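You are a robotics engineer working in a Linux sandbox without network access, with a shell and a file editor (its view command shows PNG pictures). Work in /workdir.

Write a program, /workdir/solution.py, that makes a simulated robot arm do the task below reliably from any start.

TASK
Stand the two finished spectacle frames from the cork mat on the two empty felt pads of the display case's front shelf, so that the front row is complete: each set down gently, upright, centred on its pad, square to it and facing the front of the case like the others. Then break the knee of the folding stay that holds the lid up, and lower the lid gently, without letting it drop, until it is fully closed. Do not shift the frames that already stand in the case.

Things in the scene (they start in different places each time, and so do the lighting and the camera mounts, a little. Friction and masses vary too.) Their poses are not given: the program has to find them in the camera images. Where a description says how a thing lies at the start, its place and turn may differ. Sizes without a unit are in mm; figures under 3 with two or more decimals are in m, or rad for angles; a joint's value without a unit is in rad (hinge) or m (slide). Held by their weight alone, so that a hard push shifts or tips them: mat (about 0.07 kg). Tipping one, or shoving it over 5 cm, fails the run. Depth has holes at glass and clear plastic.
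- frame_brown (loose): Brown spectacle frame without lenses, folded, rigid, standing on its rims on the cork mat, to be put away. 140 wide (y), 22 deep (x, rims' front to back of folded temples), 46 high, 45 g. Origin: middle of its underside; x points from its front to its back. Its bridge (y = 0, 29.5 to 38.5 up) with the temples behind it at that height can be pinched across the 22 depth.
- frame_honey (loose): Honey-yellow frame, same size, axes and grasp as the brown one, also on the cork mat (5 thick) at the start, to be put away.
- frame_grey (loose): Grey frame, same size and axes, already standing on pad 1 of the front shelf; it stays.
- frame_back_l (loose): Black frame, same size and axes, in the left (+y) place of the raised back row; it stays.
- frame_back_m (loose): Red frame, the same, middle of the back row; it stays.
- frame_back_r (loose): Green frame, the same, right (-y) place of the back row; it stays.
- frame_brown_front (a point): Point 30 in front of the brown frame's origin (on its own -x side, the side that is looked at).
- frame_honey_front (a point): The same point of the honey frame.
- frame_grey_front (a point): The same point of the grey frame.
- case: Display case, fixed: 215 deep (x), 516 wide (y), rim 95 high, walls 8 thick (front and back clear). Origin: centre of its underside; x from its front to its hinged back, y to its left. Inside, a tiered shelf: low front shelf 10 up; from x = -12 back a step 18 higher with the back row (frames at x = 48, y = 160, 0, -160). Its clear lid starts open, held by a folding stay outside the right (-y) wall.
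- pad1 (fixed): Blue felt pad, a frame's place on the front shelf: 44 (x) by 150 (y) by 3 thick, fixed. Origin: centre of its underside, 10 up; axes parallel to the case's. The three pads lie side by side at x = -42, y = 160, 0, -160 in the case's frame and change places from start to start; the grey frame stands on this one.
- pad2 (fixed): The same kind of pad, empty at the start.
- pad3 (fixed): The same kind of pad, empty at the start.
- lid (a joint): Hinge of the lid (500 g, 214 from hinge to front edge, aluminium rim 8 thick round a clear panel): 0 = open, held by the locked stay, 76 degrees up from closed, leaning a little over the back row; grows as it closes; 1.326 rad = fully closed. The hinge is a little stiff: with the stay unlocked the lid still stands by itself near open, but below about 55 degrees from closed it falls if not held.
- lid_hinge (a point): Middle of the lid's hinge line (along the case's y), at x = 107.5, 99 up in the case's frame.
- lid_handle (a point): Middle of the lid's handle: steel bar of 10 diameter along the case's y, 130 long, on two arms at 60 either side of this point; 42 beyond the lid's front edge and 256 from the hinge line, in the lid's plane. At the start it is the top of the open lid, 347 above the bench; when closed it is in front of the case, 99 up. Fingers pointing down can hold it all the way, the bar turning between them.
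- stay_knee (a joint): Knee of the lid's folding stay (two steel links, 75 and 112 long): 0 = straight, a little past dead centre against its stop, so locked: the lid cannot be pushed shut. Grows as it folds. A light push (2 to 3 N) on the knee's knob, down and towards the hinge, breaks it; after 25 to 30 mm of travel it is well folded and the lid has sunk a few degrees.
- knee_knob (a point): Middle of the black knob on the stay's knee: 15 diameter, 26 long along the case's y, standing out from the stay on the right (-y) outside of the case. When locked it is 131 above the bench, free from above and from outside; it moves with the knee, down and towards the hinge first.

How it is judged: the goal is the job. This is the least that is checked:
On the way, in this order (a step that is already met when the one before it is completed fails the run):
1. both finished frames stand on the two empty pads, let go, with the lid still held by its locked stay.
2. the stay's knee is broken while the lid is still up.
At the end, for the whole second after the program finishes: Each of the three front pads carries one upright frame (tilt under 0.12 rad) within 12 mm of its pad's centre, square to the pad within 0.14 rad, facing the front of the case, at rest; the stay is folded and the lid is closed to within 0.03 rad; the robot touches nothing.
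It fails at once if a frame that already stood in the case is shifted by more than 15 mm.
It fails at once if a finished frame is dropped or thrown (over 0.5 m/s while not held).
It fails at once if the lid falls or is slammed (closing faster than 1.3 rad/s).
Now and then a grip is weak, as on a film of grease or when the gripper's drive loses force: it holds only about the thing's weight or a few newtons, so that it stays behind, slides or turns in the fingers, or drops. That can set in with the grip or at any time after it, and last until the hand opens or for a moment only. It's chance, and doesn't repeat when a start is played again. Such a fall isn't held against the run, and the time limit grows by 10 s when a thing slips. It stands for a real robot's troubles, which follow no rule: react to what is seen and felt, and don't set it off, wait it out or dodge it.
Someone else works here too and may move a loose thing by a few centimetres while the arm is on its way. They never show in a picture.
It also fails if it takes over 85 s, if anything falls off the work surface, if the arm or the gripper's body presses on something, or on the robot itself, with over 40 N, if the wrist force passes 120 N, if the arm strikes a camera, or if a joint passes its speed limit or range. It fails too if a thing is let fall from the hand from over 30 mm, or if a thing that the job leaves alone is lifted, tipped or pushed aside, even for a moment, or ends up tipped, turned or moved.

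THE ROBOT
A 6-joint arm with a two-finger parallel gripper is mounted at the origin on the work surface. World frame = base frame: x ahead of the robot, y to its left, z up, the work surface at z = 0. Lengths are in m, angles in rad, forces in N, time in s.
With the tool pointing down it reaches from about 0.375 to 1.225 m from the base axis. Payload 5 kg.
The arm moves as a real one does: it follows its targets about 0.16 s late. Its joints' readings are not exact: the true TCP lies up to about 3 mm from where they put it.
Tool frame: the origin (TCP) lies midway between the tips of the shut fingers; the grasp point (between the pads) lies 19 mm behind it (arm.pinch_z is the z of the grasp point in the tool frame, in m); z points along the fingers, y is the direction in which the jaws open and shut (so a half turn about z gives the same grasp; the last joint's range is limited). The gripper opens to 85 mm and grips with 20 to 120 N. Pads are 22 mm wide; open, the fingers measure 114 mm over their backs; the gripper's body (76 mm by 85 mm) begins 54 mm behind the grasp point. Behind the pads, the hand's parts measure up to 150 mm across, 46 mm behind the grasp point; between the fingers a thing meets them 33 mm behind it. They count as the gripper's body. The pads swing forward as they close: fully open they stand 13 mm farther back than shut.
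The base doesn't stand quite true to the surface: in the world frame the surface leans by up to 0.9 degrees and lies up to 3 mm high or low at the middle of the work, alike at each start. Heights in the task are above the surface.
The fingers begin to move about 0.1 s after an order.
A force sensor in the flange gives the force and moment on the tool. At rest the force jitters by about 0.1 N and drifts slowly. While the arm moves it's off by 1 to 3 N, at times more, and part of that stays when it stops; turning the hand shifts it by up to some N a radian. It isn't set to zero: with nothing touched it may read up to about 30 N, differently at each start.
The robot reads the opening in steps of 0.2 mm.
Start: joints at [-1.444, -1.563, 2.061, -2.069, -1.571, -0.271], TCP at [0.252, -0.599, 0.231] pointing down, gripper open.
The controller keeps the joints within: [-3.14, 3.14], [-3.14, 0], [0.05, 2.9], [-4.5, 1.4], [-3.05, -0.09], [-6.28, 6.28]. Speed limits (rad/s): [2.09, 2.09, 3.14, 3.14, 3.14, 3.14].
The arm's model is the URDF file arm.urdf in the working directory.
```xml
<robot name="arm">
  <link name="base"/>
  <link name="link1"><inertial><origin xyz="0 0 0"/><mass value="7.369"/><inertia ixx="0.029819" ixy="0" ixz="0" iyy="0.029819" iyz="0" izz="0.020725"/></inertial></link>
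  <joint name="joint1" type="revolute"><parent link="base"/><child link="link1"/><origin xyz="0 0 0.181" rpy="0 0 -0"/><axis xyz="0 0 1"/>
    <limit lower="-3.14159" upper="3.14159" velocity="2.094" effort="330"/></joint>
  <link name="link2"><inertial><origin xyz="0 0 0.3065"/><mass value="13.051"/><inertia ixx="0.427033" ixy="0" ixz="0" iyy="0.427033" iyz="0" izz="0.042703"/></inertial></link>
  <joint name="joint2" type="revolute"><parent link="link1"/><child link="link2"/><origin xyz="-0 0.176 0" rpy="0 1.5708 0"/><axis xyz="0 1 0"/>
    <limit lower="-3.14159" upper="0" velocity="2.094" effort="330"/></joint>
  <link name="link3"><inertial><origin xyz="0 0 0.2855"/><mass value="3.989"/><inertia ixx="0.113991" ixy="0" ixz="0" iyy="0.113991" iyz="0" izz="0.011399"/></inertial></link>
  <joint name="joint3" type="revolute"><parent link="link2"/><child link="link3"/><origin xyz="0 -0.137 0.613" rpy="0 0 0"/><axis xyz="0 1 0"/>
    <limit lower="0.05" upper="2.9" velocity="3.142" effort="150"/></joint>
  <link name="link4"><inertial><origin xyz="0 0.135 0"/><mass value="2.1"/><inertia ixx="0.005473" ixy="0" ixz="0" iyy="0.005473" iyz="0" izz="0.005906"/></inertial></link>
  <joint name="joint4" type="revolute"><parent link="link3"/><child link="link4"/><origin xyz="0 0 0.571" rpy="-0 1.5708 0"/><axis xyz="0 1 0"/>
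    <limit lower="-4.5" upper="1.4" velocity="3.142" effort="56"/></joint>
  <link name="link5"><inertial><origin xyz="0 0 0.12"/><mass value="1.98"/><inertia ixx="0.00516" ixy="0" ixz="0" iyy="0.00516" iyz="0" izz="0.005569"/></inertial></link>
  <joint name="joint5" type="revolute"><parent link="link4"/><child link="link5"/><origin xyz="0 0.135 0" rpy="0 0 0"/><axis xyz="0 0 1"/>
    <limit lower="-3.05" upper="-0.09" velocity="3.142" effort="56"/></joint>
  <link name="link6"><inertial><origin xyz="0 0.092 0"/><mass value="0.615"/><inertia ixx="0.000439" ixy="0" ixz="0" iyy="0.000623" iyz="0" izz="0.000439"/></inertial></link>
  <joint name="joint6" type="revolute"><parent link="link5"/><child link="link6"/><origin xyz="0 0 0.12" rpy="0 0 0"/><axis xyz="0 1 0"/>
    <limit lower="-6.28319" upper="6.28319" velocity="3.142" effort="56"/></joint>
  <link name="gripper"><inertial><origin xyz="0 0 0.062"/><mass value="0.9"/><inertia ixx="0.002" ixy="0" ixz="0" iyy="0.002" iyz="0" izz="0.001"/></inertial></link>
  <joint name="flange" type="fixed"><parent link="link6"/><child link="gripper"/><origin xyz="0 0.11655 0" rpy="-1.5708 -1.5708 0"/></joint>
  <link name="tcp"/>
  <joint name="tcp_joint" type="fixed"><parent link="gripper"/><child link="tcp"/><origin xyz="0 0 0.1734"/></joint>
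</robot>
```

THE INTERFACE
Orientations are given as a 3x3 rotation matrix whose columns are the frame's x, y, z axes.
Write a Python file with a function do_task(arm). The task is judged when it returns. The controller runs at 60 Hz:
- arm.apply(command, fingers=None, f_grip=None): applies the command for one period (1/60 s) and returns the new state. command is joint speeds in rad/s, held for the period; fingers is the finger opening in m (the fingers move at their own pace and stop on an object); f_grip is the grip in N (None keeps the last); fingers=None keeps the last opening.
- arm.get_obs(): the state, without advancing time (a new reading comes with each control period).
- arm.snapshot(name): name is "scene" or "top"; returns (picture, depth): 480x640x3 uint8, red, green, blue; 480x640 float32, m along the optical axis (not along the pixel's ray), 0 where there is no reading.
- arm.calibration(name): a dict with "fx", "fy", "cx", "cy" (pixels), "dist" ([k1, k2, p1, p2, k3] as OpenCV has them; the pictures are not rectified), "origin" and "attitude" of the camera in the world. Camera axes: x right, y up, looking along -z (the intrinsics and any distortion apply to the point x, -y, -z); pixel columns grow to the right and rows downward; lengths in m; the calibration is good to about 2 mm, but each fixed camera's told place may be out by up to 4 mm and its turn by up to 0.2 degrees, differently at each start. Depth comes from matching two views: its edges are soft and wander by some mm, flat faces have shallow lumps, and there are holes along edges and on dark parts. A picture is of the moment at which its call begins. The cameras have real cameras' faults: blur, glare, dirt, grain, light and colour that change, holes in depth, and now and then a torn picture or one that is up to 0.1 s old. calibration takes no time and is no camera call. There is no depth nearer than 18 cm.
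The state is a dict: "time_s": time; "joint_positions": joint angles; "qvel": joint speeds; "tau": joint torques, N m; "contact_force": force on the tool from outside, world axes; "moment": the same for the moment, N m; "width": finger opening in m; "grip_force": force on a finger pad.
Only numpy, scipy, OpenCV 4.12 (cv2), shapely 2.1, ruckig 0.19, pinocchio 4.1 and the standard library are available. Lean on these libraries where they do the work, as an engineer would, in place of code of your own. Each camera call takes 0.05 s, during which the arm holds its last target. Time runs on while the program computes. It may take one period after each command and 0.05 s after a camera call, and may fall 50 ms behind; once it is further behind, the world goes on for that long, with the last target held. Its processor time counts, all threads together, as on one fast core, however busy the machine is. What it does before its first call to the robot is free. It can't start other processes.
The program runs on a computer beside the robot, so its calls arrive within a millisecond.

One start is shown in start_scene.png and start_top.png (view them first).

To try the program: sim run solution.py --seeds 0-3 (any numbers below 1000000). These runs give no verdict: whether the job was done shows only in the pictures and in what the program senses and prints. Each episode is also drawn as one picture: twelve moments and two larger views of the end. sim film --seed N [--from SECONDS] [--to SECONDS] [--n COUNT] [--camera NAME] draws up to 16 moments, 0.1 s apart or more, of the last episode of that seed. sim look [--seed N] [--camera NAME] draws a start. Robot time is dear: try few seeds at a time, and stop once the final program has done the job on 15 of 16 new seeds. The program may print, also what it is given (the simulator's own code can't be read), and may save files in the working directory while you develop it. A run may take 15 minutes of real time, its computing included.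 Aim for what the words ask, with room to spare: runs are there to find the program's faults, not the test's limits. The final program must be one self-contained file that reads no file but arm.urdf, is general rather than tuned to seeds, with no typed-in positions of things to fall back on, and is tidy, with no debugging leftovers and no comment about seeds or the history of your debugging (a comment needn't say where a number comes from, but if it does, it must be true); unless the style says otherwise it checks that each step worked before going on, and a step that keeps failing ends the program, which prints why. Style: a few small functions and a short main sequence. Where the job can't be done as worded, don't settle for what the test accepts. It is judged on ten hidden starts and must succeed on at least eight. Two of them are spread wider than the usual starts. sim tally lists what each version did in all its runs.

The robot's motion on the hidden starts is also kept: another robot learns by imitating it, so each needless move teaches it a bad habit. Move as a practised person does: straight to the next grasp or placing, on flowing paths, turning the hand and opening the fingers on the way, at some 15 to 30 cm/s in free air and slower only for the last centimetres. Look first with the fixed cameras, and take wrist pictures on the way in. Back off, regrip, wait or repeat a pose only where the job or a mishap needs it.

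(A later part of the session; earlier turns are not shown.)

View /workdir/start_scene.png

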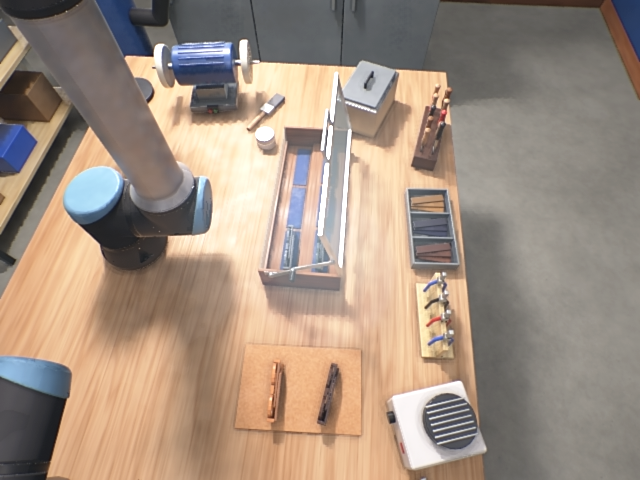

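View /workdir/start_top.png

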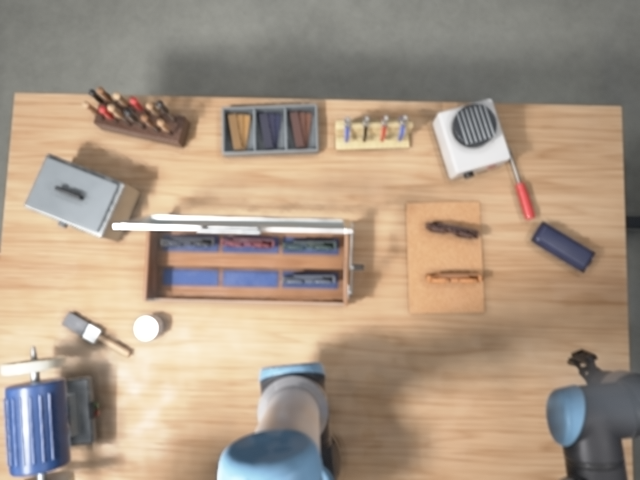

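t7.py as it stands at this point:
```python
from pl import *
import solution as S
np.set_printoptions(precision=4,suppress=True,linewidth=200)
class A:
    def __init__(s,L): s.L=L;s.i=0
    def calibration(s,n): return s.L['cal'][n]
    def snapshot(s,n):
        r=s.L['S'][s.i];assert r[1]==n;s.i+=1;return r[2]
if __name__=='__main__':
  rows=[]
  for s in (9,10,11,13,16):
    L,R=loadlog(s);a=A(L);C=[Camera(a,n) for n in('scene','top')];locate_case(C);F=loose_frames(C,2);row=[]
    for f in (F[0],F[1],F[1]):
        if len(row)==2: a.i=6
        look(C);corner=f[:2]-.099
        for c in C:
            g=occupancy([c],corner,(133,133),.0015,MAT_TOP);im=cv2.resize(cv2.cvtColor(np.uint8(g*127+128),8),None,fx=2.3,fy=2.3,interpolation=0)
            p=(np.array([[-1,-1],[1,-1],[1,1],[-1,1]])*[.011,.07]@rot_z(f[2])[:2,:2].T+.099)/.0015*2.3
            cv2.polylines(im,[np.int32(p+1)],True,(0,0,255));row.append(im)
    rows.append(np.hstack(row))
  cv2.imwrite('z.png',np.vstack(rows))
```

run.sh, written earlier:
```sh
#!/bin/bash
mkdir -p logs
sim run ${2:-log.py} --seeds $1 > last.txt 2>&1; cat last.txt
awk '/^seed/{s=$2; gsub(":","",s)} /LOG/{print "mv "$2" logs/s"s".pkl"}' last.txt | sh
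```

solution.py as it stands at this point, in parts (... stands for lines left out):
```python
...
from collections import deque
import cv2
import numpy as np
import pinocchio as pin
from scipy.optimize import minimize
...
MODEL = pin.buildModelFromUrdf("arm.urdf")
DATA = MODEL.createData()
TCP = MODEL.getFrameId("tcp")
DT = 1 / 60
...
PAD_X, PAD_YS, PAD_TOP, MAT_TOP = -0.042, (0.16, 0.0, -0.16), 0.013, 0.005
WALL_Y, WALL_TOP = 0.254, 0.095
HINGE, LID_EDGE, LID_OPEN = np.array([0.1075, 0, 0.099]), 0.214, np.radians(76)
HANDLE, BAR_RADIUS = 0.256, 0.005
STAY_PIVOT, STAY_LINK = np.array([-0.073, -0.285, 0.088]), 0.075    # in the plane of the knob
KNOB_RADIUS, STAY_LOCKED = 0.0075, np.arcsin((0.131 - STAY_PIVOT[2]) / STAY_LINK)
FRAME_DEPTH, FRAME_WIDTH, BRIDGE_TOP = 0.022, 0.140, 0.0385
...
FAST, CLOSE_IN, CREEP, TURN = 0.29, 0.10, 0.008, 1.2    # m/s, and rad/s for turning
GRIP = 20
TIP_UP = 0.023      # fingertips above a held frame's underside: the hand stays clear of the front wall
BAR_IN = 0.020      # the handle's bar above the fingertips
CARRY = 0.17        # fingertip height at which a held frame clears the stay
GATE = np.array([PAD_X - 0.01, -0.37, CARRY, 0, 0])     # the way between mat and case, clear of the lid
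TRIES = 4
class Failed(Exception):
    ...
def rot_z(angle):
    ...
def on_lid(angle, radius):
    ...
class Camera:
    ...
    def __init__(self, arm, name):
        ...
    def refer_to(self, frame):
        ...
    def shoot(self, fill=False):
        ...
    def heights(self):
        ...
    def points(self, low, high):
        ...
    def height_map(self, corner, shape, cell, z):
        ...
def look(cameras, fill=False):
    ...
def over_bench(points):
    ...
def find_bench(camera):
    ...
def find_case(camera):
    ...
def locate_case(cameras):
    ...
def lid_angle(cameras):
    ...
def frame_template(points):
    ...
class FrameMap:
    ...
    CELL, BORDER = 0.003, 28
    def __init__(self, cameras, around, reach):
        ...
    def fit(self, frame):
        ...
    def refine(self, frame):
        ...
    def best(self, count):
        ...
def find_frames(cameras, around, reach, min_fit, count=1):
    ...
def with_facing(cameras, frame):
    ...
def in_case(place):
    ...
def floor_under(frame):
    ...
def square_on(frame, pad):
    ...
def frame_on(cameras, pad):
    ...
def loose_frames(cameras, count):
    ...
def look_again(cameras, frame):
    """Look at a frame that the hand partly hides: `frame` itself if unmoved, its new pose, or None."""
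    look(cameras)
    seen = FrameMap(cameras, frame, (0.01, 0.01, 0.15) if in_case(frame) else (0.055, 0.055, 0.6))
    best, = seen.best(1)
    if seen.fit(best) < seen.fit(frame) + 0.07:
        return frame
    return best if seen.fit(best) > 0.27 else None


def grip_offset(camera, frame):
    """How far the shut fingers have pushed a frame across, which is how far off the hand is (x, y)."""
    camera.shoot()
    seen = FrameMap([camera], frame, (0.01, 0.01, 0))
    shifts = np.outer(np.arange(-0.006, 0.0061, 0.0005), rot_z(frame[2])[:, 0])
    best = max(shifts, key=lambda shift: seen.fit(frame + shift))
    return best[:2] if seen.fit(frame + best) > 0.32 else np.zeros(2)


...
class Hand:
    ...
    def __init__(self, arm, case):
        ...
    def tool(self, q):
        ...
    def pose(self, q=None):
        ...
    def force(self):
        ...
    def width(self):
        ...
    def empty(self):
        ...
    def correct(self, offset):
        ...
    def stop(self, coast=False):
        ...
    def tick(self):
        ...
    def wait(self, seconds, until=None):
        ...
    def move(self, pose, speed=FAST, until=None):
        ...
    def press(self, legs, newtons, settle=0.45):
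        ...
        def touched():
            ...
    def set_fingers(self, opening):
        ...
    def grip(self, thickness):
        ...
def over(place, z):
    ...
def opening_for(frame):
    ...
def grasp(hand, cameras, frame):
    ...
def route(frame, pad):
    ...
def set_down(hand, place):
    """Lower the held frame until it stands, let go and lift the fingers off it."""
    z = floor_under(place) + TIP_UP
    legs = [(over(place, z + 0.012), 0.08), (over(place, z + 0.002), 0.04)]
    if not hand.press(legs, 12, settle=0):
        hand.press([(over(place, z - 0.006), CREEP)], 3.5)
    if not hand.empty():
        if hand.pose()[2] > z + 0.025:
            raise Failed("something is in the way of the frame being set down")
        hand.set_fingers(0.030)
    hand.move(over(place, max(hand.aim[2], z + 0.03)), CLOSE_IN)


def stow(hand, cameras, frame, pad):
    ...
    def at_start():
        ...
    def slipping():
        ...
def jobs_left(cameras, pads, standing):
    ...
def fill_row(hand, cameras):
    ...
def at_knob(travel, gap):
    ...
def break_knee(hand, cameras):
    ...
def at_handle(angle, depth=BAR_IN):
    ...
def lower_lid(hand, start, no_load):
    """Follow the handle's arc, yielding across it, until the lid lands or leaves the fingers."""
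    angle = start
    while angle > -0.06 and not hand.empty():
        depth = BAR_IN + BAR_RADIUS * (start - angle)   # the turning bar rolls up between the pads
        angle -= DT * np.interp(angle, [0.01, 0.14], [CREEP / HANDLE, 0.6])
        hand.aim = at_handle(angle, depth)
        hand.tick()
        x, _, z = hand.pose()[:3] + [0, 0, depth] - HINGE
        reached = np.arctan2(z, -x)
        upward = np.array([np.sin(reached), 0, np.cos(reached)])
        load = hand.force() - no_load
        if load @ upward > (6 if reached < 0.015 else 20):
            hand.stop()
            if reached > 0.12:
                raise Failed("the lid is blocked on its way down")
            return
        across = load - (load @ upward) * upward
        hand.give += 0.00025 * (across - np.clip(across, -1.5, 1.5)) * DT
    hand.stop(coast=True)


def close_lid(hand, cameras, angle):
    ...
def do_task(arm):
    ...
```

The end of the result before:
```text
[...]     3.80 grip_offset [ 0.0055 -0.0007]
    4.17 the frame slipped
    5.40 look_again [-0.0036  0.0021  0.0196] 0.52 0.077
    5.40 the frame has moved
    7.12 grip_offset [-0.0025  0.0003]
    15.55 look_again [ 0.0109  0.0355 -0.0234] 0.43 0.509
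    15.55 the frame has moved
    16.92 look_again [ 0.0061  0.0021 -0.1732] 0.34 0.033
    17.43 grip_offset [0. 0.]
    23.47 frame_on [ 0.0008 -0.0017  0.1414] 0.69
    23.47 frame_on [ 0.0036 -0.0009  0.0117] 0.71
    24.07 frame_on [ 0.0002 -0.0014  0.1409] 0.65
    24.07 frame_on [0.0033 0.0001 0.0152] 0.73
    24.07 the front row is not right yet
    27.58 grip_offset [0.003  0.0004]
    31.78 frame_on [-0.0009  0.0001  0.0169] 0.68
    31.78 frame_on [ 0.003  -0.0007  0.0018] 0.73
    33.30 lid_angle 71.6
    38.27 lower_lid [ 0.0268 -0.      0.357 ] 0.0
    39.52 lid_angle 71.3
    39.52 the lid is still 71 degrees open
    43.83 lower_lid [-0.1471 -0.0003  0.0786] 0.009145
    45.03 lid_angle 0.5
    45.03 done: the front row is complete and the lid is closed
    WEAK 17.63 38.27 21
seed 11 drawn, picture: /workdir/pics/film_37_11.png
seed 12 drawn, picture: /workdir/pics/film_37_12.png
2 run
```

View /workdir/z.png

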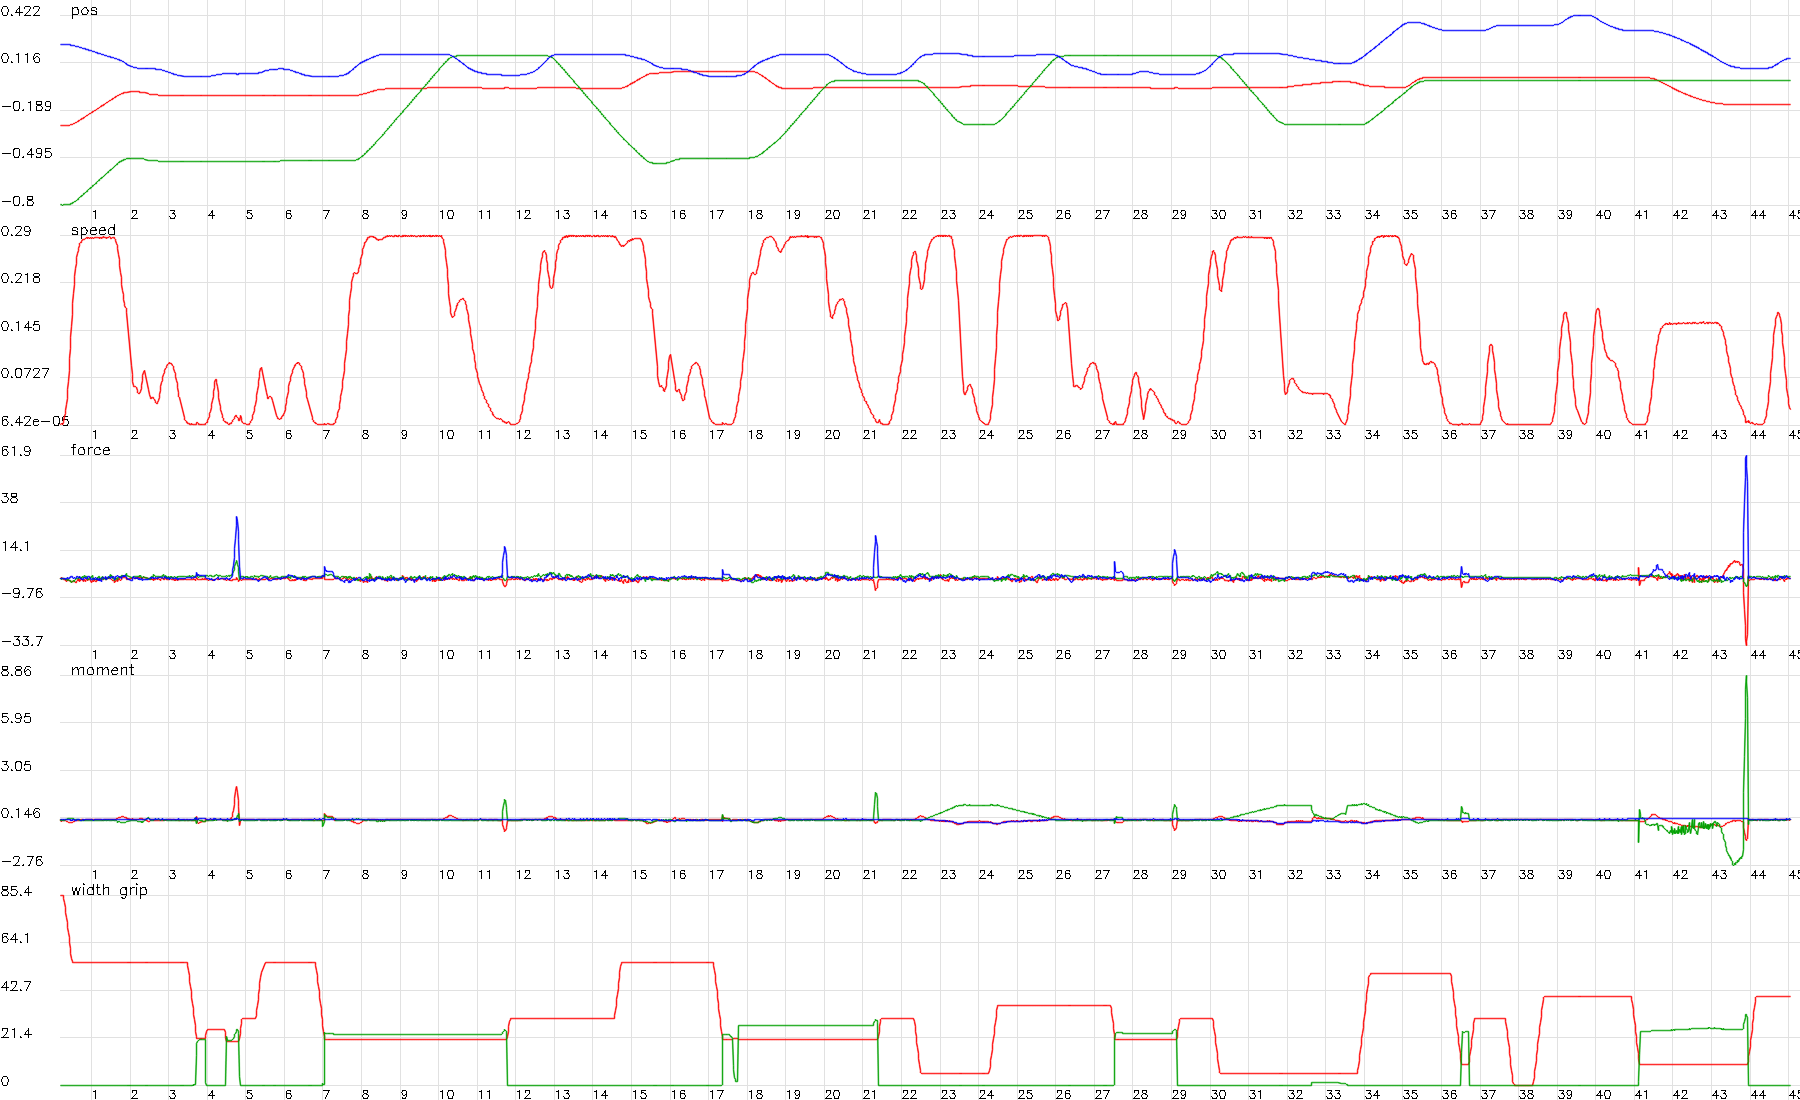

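```bash
cd /workdir; sed -i 's/np.interp(angle, \[0.01, 0.14\], \[CREEP \/ HANDLE, 0.6\])/np.interp(angle, [0.02, 0.15], [CREEP \/ HANDLE, 0.6])/; s/6 if reached < 0.015 else 20/7 if reached < 0.025 else 20/' solution.py; ./run.sh 17-28 | grep -v drawn
```

```text
seed 17: ran (29.23 s, 0.05 s of it while the program computed)
  peaks : {'wrist_N': 24.03, 'joint_speed': 0.33}
    0.00 loose_frames [-0.124  -0.44    0.2205] [ 0.0088 -0.4188  0.37  ]
    3.07 grip_offset [0. 0.]
    12.40 grip_offset [0. 0.]
    18.47 frame_on [ 0.001  -0.001   0.0003] 0.71
    18.47 frame_on [0.0011 0.0011 0.0185] 0.73
    19.98 lid_angle 71.8
    26.63 lower_lid [-0.1489  0.0006  0.0745] 0.009145
    27.83 lid_angle 0.7
    27.83 done: the front row is complete and the lid is closed
seed 18: ran (30.47 s, 0.05 s of it while the program computed)
  peaks : {'wrist_N': 24.42, 'joint_speed': 0.43}
    0.00 loose_frames [-0.0339 -0.565  -0.3432] [ 0.0989 -0.5404  0.4613]
    3.08 grip_offset [0. 0.]
    12.77 look_again [ 0.008   0.0032 -0.1477] 0.28 0.042
    13.28 grip_offset [0. 0.]
    19.77 frame_on [ 0.0048 -0.0026  0.0232] 0.69
    19.77 frame_on [0.0059 0.002  0.0175] 0.72
    21.23 lid_angle 70.9
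    27.87 lower_lid [-0.1491 -0.0003  0.0749] 0.0093
    29.07 lid_angle 0.7
    29.07 done: the front row is complete and the lid is closed
seed 19: ran (28.67 s, 0.06 s of it while the program computed)
  peaks : {'wrist_N': 23.37, 'joint_speed': 0.54}
    0.00 loose_frames [-0.0855 -0.6132 -0.125 ] [ 0.0573 -0.6494 -0.6723]
    2.77 grip_offset [ 0.003  -0.0004]
    12.07 grip_offset [0. 0.]
    17.63 frame_on [-0.0017  0.001   0.019 ] 0.74
    17.63 frame_on [-0.0012 -0.0001  0.0192] 0.69
    19.18 lid_angle 71.7
    26.02 lower_lid [-0.1492  0.0007  0.0733] 0.009145
    27.22 lid_angle 0.5
    27.22 done: the front row is complete and the lid is closed
seed 20: ran (29.82 s, 0.07 s of it while the program computed)
  peaks : {'wrist_N': 24.45, 'joint_speed': 0.42}
    0.00 loose_frames [-0.1    -0.4022  0.4105] [ 0.0462 -0.4124  0.2821]
    3.43 grip_offset [0. 0.]
    12.80 grip_offset [0. 0.]
    18.83 frame_on [ 0.004   0.0021 -0.0008] 0.68
    18.83 frame_on [0.0005 0.0008 0.0633] 0.68
    20.33 lid_angle 72.8
    27.22 lower_lid [-0.15    0.0004  0.0735] 0.009145
    28.42 lid_angle 0.9
    28.42 done: the front row is complete and the lid is closed
seed 21: ran (29.07 s, 0.12 s of it while the program computed)
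  peaks : {'wrist_N': 23.35, 'joint_speed': 0.56}
    0.00 loose_frames [-0.1065 -0.4634 -0.2861] [ 0.0112 -0.4582 -0.6556]
    3.12 grip_offset [ 0.0029 -0.0008]
    11.44 look_again [0.0012 0.0013 0.0479] 0.61 0.036
    12.88 grip_offset [ 0.0004 -0.0003]
    18.12 frame_on [ 0.0002 -0.0028  0.024 ] 0.72
    18.12 frame_on [0.002  0.0019 0.0004] 0.74
    19.64 lid_angle 72.6
    26.41 lower_lid [-0.1488 -0.0002  0.0738] 0.009145
    27.61 lid_angle 0.2
    27.61 done: the front row is complete and the lid is closed
seed 22: ran (29.6 s, 0.05 s of it while the program computed)
  peaks : {'wrist_N': 23.99, 'joint_speed': 0.45}
    0.00 loose_frames [-0.1184 -0.4955 -0.2289] [ 0.0178 -0.4397  0.4719]
    3.05 grip_offset [-0.001   0.0002]
    12.57 grip_offset [0. 0.]
    18.80 frame_on [ 0.0032 -0.003   0.0159] 0.72
    18.80 frame_on [0.0021 0.0002 0.0065] 0.76
    20.30 lid_angle 72.2
    26.95 lower_lid [-0.1481 -0.0003  0.0743] 0.009145
    28.15 lid_angle 0.7
    28.15 done: the front row is complete and the lid is closed
seed 23: ran (29.38 s)
  peaks : {'wrist_N': 23.68, 'joint_speed': 0.42}
    0.00 loose_frames [-0.1314 -0.4735  0.2424] [ 0.0456 -0.489   0.1604]
    2.85 grip_offset [0. 0.]
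    12.42 grip_offset [0. 0.]
    18.60 frame_on [ 0.002  -0.0012  0.0001] 0.73
    18.60 frame_on [0.003  0.0008 0.0001] 0.74
    20.10 lid_angle 72.3
    26.78 lower_lid [-0.1485 -0.      0.074 ] 0.009145
    27.98 lid_angle 0.7
    27.98 done: the front row is complete and the lid is closed
seed 24: ran (27.57 s, 0.05 s of it while the program computed)
  peaks : {'wrist_N': 25.32, 'joint_speed': 0.53}
    0.00 loose_frames [-0.1047 -0.4844 -0.5607] [ 0.0397 -0.503  -0.1247]
    3.15 grip_offset [-0.0013  0.0008]
    11.63 grip_offset [0. 0.]
    16.75 frame_on [ 0.0017 -0.001  -0.0141] 0.73
    16.75 frame_on [-0.0001  0.0008 -0.002 ] 0.7
    18.27 lid_angle 70.9
    24.97 lower_lid [-0.1486  0.0004  0.0739] 0.0093
    26.17 lid_angle 0.4
    26.17 done: the front row is complete and the lid is closed
seed 25: ran (29.1 s)
  peaks : {'wrist_N': 23.1, 'joint_speed': 0.46}
    0.00 loose_frames [-0.1132 -0.4299 -0.2051] [ 0.0364 -0.4017 -0.6753]
    3.23 grip_offset [ 0.0005 -0.0001]
    12.77 grip_offset [ 0.0008 -0.0006]
    18.05 frame_on [-0.0024 -0.0016  0.0773] 0.68
    18.05 frame_on [-0.0016  0.0004 -0.0095] 0.74
    19.60 lid_angle 71.6
    26.50 lower_lid [-0.1495  0.0001  0.0729] 0.009145
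    27.70 lid_angle 0.5
    27.70 done: the front row is complete and the lid is closed
seed 26: ran (28.75 s)
  peaks : {'wrist_N': 22.7, 'joint_speed': 0.44}
    0.00 loose_frames [-0.104  -0.4926 -0.488 ] [ 0.0086 -0.5252  0.5929]
    3.25 grip_offset [ 0.0009 -0.0005]
    12.23 look_again [ 0.0075  0.0018 -0.1702] 0.36 0.046
    12.75 grip_offset [0. 0.]
    17.93 frame_on [-0.0003 -0.0009  0.0129] 0.73
    17.93 frame_on [-0.0005 -0.0004  0.0143] 0.7
    19.47 lid_angle 72.1
    26.15 lower_lid [-0.1486 -0.0005  0.0742] 0.009145
    27.35 lid_angle 0.6
    27.35 done: the front row is complete and the lid is closed
seed 27: ran (27.47 s)
  peaks : {'wrist_N': 24.02, 'joint_speed': 0.45}
    0.00 loose_frames [-0.2245 -0.4849 -0.6838] [-0.0545 -0.4796 -0.2468]
    2.97 grip_offset [ 0.0035 -0.0028]
    11.52 grip_offset [0. 0.]
    16.40 frame_on [-0.0002 -0.0022 -0.0184] 0.74
    16.40 frame_on [-0.     -0.0002 -0.0002] 0.7
    17.93 lid_angle 71.9
    24.87 lower_lid [-0.1503  0.0007  0.0733] 0.009145
    26.07 lid_angle 0.7
    26.07 done: the front row is complete and the lid is closed
seed 28: ran (29.42 s, 0.05 s of it while the program computed)
  peaks : {'wrist_N': 27.16, 'joint_speed': 0.42}
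    0.00 loose_frames [-0.0741 -0.4555  0.3758] [ 0.0549 -0.4684  0.5761]
    3.05 grip_offset [0. 0.]
    11.07 look_again [ 0.0072  0.0017 -0.1776] 0.3 0.06
    11.98 look_again [ 0.0088  0.0025 -0.208 ] 0.27 0.06
    12.50 grip_offset [0. 0.]
    18.52 frame_on [ 0.0002 -0.001   0.0262] 0.68
    18.52 frame_on [ 0.0023 -0.0008  0.0119] 0.72
    20.03 lid_angle 72.0
    26.82 lower_lid [-0.1494  0.001   0.0738] 0.009145
    28.02 lid_angle 0.6
    28.02 done: the front row is complete and the lid is closed
    WEAK 12.68 12.8 8
12 run
```

```bash
cd /workdir; cat > t13.py <<'E'
from t7 import *
for s in (20,25):
    L,R=loadlog(s);a=A(L);C=[Camera(a,n) for n in('scene','top')];_,C=locate_case(C)
    for i in (len(L['S'])-6,len(L['S'])-4):
        a.i=i;look(C);print(s,[[round(float(f[2]),3) if (f:=frame_on(c,np.array([PAD_X,y,0]))) is not None else None for y in PAD_YS] for c in (C,C[:1],C[1:])])
class K:
    def __init__(s): s.q=np.array([-1.444,-1.563,2.061,-2.069,-1.571,-0.271]);s.Q=[];s.v=0
    def get_obs(s): return dict(joint_positions=s.q,grip_force=20)
    def apply(s,c,*a): s.q=s.q+c/60;s.Q.append(s.q);s.v=max(s.v,max(abs(c)/MODEL.velocityLimit));return s.get_obs()
def seg(a,b): return a+np.linspace(0,1,15)[:,None]*(b-a)
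def clear(q):
    pin.framesForwardKinematics(MODEL,DATA,q);o=DATA.oMi
    up=seg(o[2].translation,o[2].act(np.array([0,0,.613])));sh=seg(o[1].translation,o[2].act(np.array([0,.04,0])))
    w=np.vstack([seg(o[4].act(np.array([0,-.03,0])),o[5].translation),seg(o[5].act(np.array([0,0,-.03])),o[6].translation),seg(o[6].translation,DATA.oMf[TCP].translation)])
    d=lambda A:np.linalg.norm(A[:,None]-w,axis=2).min()
    return min(d(up)-.06,d(sh)-.08)-.048
for cx,cy,cw in [(.49,.22,.06),(.44,.27,.1),(.44,.27,-.1),(.44,.1,0),(.44,-.05,0),(.65,.27,.1),(.65,-.05,-.1)]:
    k=K();h=Hand(k,pin.SE3(rot_z(cw),np.array([cx,cy,0])));out=[]
    for p in (GATE,over([PAD_X,-.16,0],.036),over([PAD_X,0,0],.036),at_knob(0,.045),at_handle(1.25,-.035)+[-.07,-.07,0,0,0],at_handle(1.25),at_handle(.6),at_handle(0)):
        n=len(k.Q);h.move(p);h.wait(.4);out.append(min(clear(q) for q in k.Q[n::8]))
    Q=np.array(k.Q);print(cx,cy,np.round(out,3),Q.min(0).round(2),Q.max(0).round(2),round(k.v,2))
E
python t13.py
```

```text
20 [[-0.001, 0.063, -0.0], [0.0, 0.059, None], [-0.02, 0.065, -0.004]]
20 [[-0.003, 0.055, -0.014], [-0.001, 0.066, -0.001], [-0.007, 0.047, -0.02]]
25 [[0.077, 0.002, -0.009], [0.074, 0.03, None], [0.078, -0.018, 0.0]]
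25 [[0.093, -0.009, -0.03], [0.082, 0.011, -0.027], [0.105, -0.018, -0.027]]
0.49 0.22 [0.251 0.174 0.174 0.127 0.128 0.354 0.256 0.147] [-1.44 -2.1   2.06 -2.59 -1.57 -0.27] [ 0.11 -1.54  2.66 -1.7  -1.25  1.62] 0.42
0.44 0.27 [0.222 0.146 0.146 0.099 0.101 0.33  0.248 0.137] [-1.44 -2.23  2.06 -2.57 -1.57 -0.27] [ 0.25 -1.56  2.72 -1.68 -1.25  1.72] 0.5
0.44 0.27 [0.181 0.123 0.123 0.07  0.072 0.322 0.254 0.151] [-1.44 -2.49  2.06 -2.56 -1.59 -0.27] [ 0.33 -1.56  2.78 -1.67 -1.29  2.  ] 0.65
0.44 0.1 [0.244 0.126 0.122 0.098 0.126 0.28  0.18  0.083] [-1.44 -2.25  2.06 -2.51 -1.57 -0.27] [-0.16 -1.56  2.76 -1.62 -1.16  1.41] 0.46
0.44 -0.05 [0.304 0.165 0.125 0.122 0.196 0.296 0.167 0.076] [-1.44 -2.24  2.06 -2.53 -1.57 -0.27] [-0.49 -1.56  2.77 -1.64 -1.14  1.08] 0.38
0.65 0.27 [0.311 0.306 0.306 0.245 0.245 0.406 0.342 0.267] [-1.44 -1.72  1.82 -2.76 -1.57 -0.27] [ 0.16 -1.3   2.41 -1.79 -1.36  1.63] 0.32
0.65 -0.05 [0.357 0.302 0.289 0.265 0.275 0.396 0.312 0.223] [-1.44 -1.74  1.9  -2.65 -1.57 -0.27] [-0.34 -1.35  2.46 -1.78 -1.24  1.33] 0.27
```

```bash
cd /workdir; cat > t14.py <<'E'
from t7 import *
for s,n in ((25,0),(20,1),(23,0)):
    L,R=loadlog(s);f=np.array([x[1] or 0 for x in L['T']]);i=np.where((f[1:]==.03)&(f[:-1]==0))[0][n]
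    print(s);print(R[i-4:i+14][:,[3,4,5,6,7,8,9,10,11]].T.round(4))
    j=np.where((f[1:]==0)&(f[:-1]==.055))[0][n];print(R[j+12:i:20][:,[7,8]].T)
E
python t14.py
```

```text
25
[[ 0.0368  0.0366  0.0365  0.0363  0.0362  0.0361  0.0361  0.036   0.0361  0.0361  0.0361  0.0362  0.0361  0.0361  0.0361  0.0361  0.0361  0.0361]
 [-0.9482 -0.7275 -0.8322 -0.9386 -1.5913 -2.4123 -2.7279 -2.4101 -2.2876 -2.0517 -1.7441 -0.1772 -0.7327 -0.4655 -0.7878 -0.4524 -0.4655 -0.5435]
 [ 0.8249  0.6165  0.749   0.9622  0.4894 -0.2626 -0.3655 -0.4168 -0.0364  0.1837 -0.3047  0.6569  0.7532  0.2974  0.423   0.5054  0.8043  0.8821]
 [ 0.0171  0.2206  0.2166  1.3316  5.361   8.9638 11.0311 12.2977 10.9422  9.2843  7.5039  0.8397  0.5974  0.8992  0.8175  0.8096  0.7487  0.8591]
 [ 0.0205  0.0205  0.0205  0.0205  0.0205  0.0205  0.0205  0.0205  0.0205  0.0205  0.0205  0.0219  0.024   0.0264  0.0287  0.0296  0.0299  0.0299]
 [22.6798 22.6806 22.6921 22.8734 23.4544 23.964  24.2675 24.4749 24.3042 24.0088 23.7654  0.0023  0.      0.      0.      0.      0.      0.    ]
 [-0.0053  0.0028 -0.0107  0.0262 -0.0618 -0.2386 -0.3207 -0.3422 -0.2861 -0.2518 -0.1983  0.0078 -0.0182 -0.001   0.0069  0.0003 -0.0115  0.0067]
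 [ 0.0091  0.0197  0.0182  0.039   0.2938  0.5555  0.6253  0.6822  0.5865  0.486   0.4041 -0.0009  0.0574  0.0599  0.0392  0.046   0.0332  0.0254]
 [-0.0099 -0.008  -0.009  -0.0102 -0.0081 -0.0063 -0.0172 -0.0172  0.0022 -0.0014 -0.0073  0.0047 -0.0153 -0.0258 -0.0195 -0.0111 -0.0159 -0.0047]]
[[ 0.0418  0.0205  0.0205  0.0205  0.0205  0.0205  0.0205  0.0205  0.0205  0.0205  0.0205  0.0205  0.0205  0.0205]
 [ 0.     22.8311 22.6972 22.696  22.6717 22.6746 22.6757 22.6772 22.6779 22.679  22.6805 22.6796 22.6798 22.6797]]
20
[[ 0.0375  0.0373  0.0371  0.0369  0.0368  0.0367  0.0366  0.0366  0.0366  0.0367  0.0367  0.0367  0.0367  0.0367  0.0367  0.0367  0.0367  0.0367]
 [ 1.8586  1.757   2.1509  1.9564  1.2968  0.3125 -0.6054 -0.6383  0.1067  0.5204  0.7353  2.2347  2.0548  1.8896  1.831   1.6914  1.9065  1.8887]
 [-0.4685 -0.1976  0.3874  0.4232  0.9302  0.728   0.8645  0.5603  0.7368  0.7769  0.5303  0.2563  0.2016  0.4013  0.1426  0.2701  0.2433  0.0502]
 [-0.1315  0.1948  0.0114  0.6217  5.8375  9.6932 11.9944 13.5154 12.1167  9.9606  7.8137  0.4727 -0.0398  0.5218  0.2991  0.0602  0.0707  0.1834]
 [ 0.0203  0.0203  0.0203  0.0203  0.0203  0.0203  0.0203  0.0203  0.0203  0.0203  0.0203  0.0217  0.0239  0.0262  0.0285  0.0296  0.0299  0.0299]
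 [22.3508 22.3508 22.3524 22.4386 23.1262 23.6183 23.9728 24.1947 23.9957 23.6644 23.4149  0.      0.      0.      0.      0.      0.      0.    ]
 [ 0.0457  0.0593  0.0446  0.0589  0.1231  0.1039  0.0809  0.1314  0.1279  0.1026  0.104   0.0482  0.037   0.0446  0.0514  0.0516  0.0459  0.0381]
 [ 0.0101  0.0056  0.0087  0.0248  0.2219  0.6265  0.8229  0.8902  0.7445  0.5251  0.4328 -0.0231 -0.0072  0.01    0.0099  0.0058 -0.0092 -0.0042]
 [-0.0878 -0.0796 -0.0816 -0.0832 -0.0927 -0.0868 -0.0828 -0.0927 -0.0803 -0.0863 -0.0866 -0.0945 -0.0943 -0.0918 -0.0796 -0.072  -0.0928 -0.0845]]
[[ 0.0418  0.0203  0.0203  0.0203  0.0203  0.0203  0.0203  0.0203  0.0203  0.0203  0.0203  0.0203  0.0203]
 [ 0.     22.4817 22.3414 22.3428 22.3592 22.3536 22.3521 22.3513 22.3514 22.3513 22.3499 22.35   22.4386]]
23
[[ 0.0373  0.0371  0.0369  0.0368  0.0367  0.0366  0.0365  0.0365  0.0365  0.0366  0.0366  0.0366  0.0366  0.0366  0.0365  0.0365  0.0366  0.0366]
 [-0.3041 -0.0166 -0.0258 -0.3319 -1.7154 -2.8934 -3.1314 -3.6255 -3.2015 -1.9187 -1.9482  0.4635  0.1656 -0.0696  0.0142  0.1488 -0.1914 -0.0473]
 [-1.0915 -1.2302 -1.2788 -1.0238 -1.6774 -2.33   -2.5476 -2.5845 -2.5457 -2.2917 -2.3856 -1.2516 -1.1055 -1.235  -1.4045 -1.4345 -1.5372 -1.432 ]
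 [ 0.2178 -0.2459  0.2767  2.8228  9.0918 13.0119 15.8617 17.8057 15.882  12.9613 10.9821  0.8796  0.3728  0.7356  0.419   0.1786  0.1319  0.4358]
 [ 0.0203  0.0203  0.0203  0.0203  0.0203  0.0203  0.0203  0.0203  0.0203  0.0203  0.0203  0.0217  0.0239  0.0262  0.0285  0.0296  0.0299  0.0299]
 [23.0531 23.0531 23.0613 23.4372 24.0896 24.6395 24.9461 25.2329 25.0365 24.6079 24.3595  0.      0.      0.      0.      0.      0.      0.    ]
 [ 0.0488  0.0266  0.053   0.0874 -0.1127 -0.2156 -0.295  -0.2942 -0.2685 -0.2114 -0.1743  0.047   0.0408  0.0425  0.0294  0.0457  0.0491  0.038 ]
 [-0.0038 -0.0001  0.0193  0.066   0.5832  0.9947  1.1906  1.2996  1.1722  0.7817  0.6457 -0.0302  0.0005  0.0047  0.0318  0.0098  0.0147  0.0125]
 [-0.1434 -0.1529 -0.1475 -0.1453 -0.1525 -0.1526 -0.1496 -0.1587 -0.1516 -0.1472 -0.1414 -0.1469 -0.1423 -0.1476 -0.156  -0.1605 -0.1612 -0.1509]]
[[ 0.0418  0.0203  0.0203  0.0203  0.0203  0.0203  0.0203  0.0203  0.0203  0.0203  0.0203  0.0203  0.0203  0.0203]
 [ 0.     23.1819 23.0455 23.0542 23.0527 23.0528 23.0529 23.0532 23.0543 23.0545 23.0578 23.0556 23.0532 23.0533]]
```

```bash
cd /workdir; python - <<'E'
s=open('solution.py').read()
def R(a,b):
    global s
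    assert s.count(a)==1,(a,s.count(a));s=s.replace(a,b)
R("        hand.set_fingers(0.030)\n","        hand.give[2] = 0.0004       # take the load off first, or the frame jumps when let go\n        hand.wait(0.1)\n        hand.set_fingers(0.030)\n".replace("or the frame jumps when let go","so that the frame is let go at rest"))
R("return best[:2] if seen.fit(frame + best) > 0.32 else np.zeros(2)","trust = np.interp(seen.fit(frame + best), [0.15, 0.35], [0, 1])     # less, the more the hand hides\n    return trust * best[:2]")
R("seen.fit(frame) + 0.07","seen.fit(frame) + 0.08")
open('solution.py','w').write(s)
E
./run.sh 18,20,25 | grep -v drawn; python t14.py | head -11
```

```text
seed 18: ran (30.85 s)
  peaks : {'wrist_N': 26.78, 'joint_speed': 0.43}
    0.00 loose_frames [-0.0339 -0.565  -0.3432] [ 0.0989 -0.5404  0.4613]
    3.03 grip_offset [ 0.003  -0.0011]
    11.90 look_again [ 0.005   0.0023 -0.1019] 0.35 0.033
    12.82 look_again [ 0.0057  0.0037 -0.1135] 0.28 0.038
    13.33 grip_offset [0.0004 0.0002]
    19.92 frame_on [ 0.001  -0.003   0.0006] 0.72
    19.92 frame_on [0.0015 0.0011 0.014 ] 0.72
    21.43 lid_angle 70.8
    28.25 lower_lid [-0.1499 -0.0004  0.0743] 0.0093
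    29.45 lid_angle 0.6
    29.45 done: the front row is complete and the lid is closed
seed 20: ran (30.0 s)
  peaks : {'wrist_N': 24.16, 'joint_speed': 0.42}
    0.00 loose_frames [-0.1    -0.4022  0.4105] [ 0.0462 -0.4124  0.2821]
    3.37 grip_offset [0. 0.]
    12.83 grip_offset [0.0007 0.0002]
    18.97 frame_on [0.003  0.0026 0.    ] 0.7
    18.97 frame_on [-0.0003 -0.0011  0.038 ] 0.72
    20.48 lid_angle 72.9
    27.40 lower_lid [-0.1503  0.0004  0.0738] 0.009145
    28.60 lid_angle 0.8
    28.60 done: the front row is complete and the lid is closed
seed 25: ran (29.22 s)
  peaks : {'wrist_N': 26.95, 'joint_speed': 0.46}
    0.00 loose_frames [-0.1132 -0.4299 -0.2051] [ 0.0364 -0.4017 -0.6753]
    3.23 grip_offset [ 0.0005 -0.0001]
    12.87 grip_offset [ 0.0006 -0.0005]
    18.23 frame_on [-0.0022 -0.0013  0.0911] 0.68
    18.23 frame_on [-0.0011  0.0003 -0.0174] 0.75
    19.78 lid_angle 71.7
    26.62 lower_lid [-0.1493  0.0001  0.0737] 0.009145
    27.82 lid_angle 0.4
    27.82 done: the front row is complete and the lid is closed
3 run
25
[[ 0.0361  0.0361  0.0361  0.0362  0.0362  0.0363  0.0363  0.0363  0.0364  0.0364  0.0364  0.0365  0.0365  0.0365  0.0365  0.0366  0.0366  0.0366]
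 [-2.7312 -2.3859 -2.2223 -1.7588 -1.0138 -0.0933 -0.3147 -0.1817 -0.6738 -0.4165 -0.4542 -0.5993 -0.5223 -0.4466 -0.4733 -0.4448 -0.5219 -0.5086]
 [-0.3692 -0.3632  0.094   0.4301  0.0466  0.5878  0.8201  0.2984  0.3805  0.4641  0.8131  0.7792  0.7516  0.7515  0.4254  0.6907  0.7188  0.5961]
 [10.9951 12.1319  9.948   7.2277  4.649   2.6974  1.4125  1.0875  0.7494  0.5104  0.2757  0.7858  0.5528  0.605   0.7606  0.9212  0.8646  0.5258]
 [ 0.0205  0.0205  0.0205  0.0205  0.0205  0.0205  0.0205  0.0205  0.0205  0.0205  0.0205  0.0219  0.024   0.0264  0.0287  0.0296  0.0299  0.0299]
 [24.2667 24.4581 24.1659 23.727  23.3409 23.0254 22.8689 22.8201 22.7885 22.765  22.7463  0.0037  0.      0.      0.      0.      0.      0.    ]
 [-0.3217 -0.3303 -0.2462 -0.1848 -0.093  -0.0314 -0.0267 -0.0247 -0.0173 -0.0174 -0.023  -0.0084 -0.0071 -0.0086  0.0081  0.0066  0.0034 -0.0004]
 [ 0.6273  0.6765  0.5582  0.3891  0.1755 -0.0508 -0.028  -0.0007  0.0142  0.0372  0.0348  0.0361  0.0418  0.0346  0.0184  0.0057  0.024   0.0116]
 [-0.0174 -0.017   0.0024 -0.0011 -0.0072  0.0128 -0.0136 -0.0201 -0.0173 -0.0109 -0.0165 -0.0045 -0.0067 -0.018  -0.0261  0.0033  0.0016 -0.0111]]
[[ 0.0418  0.0205  0.0205  0.0205  0.0205  0.0205  0.0205  0.0205  0.0205  0.0205  0.0205  0.0205  0.0205  0.0205]
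```

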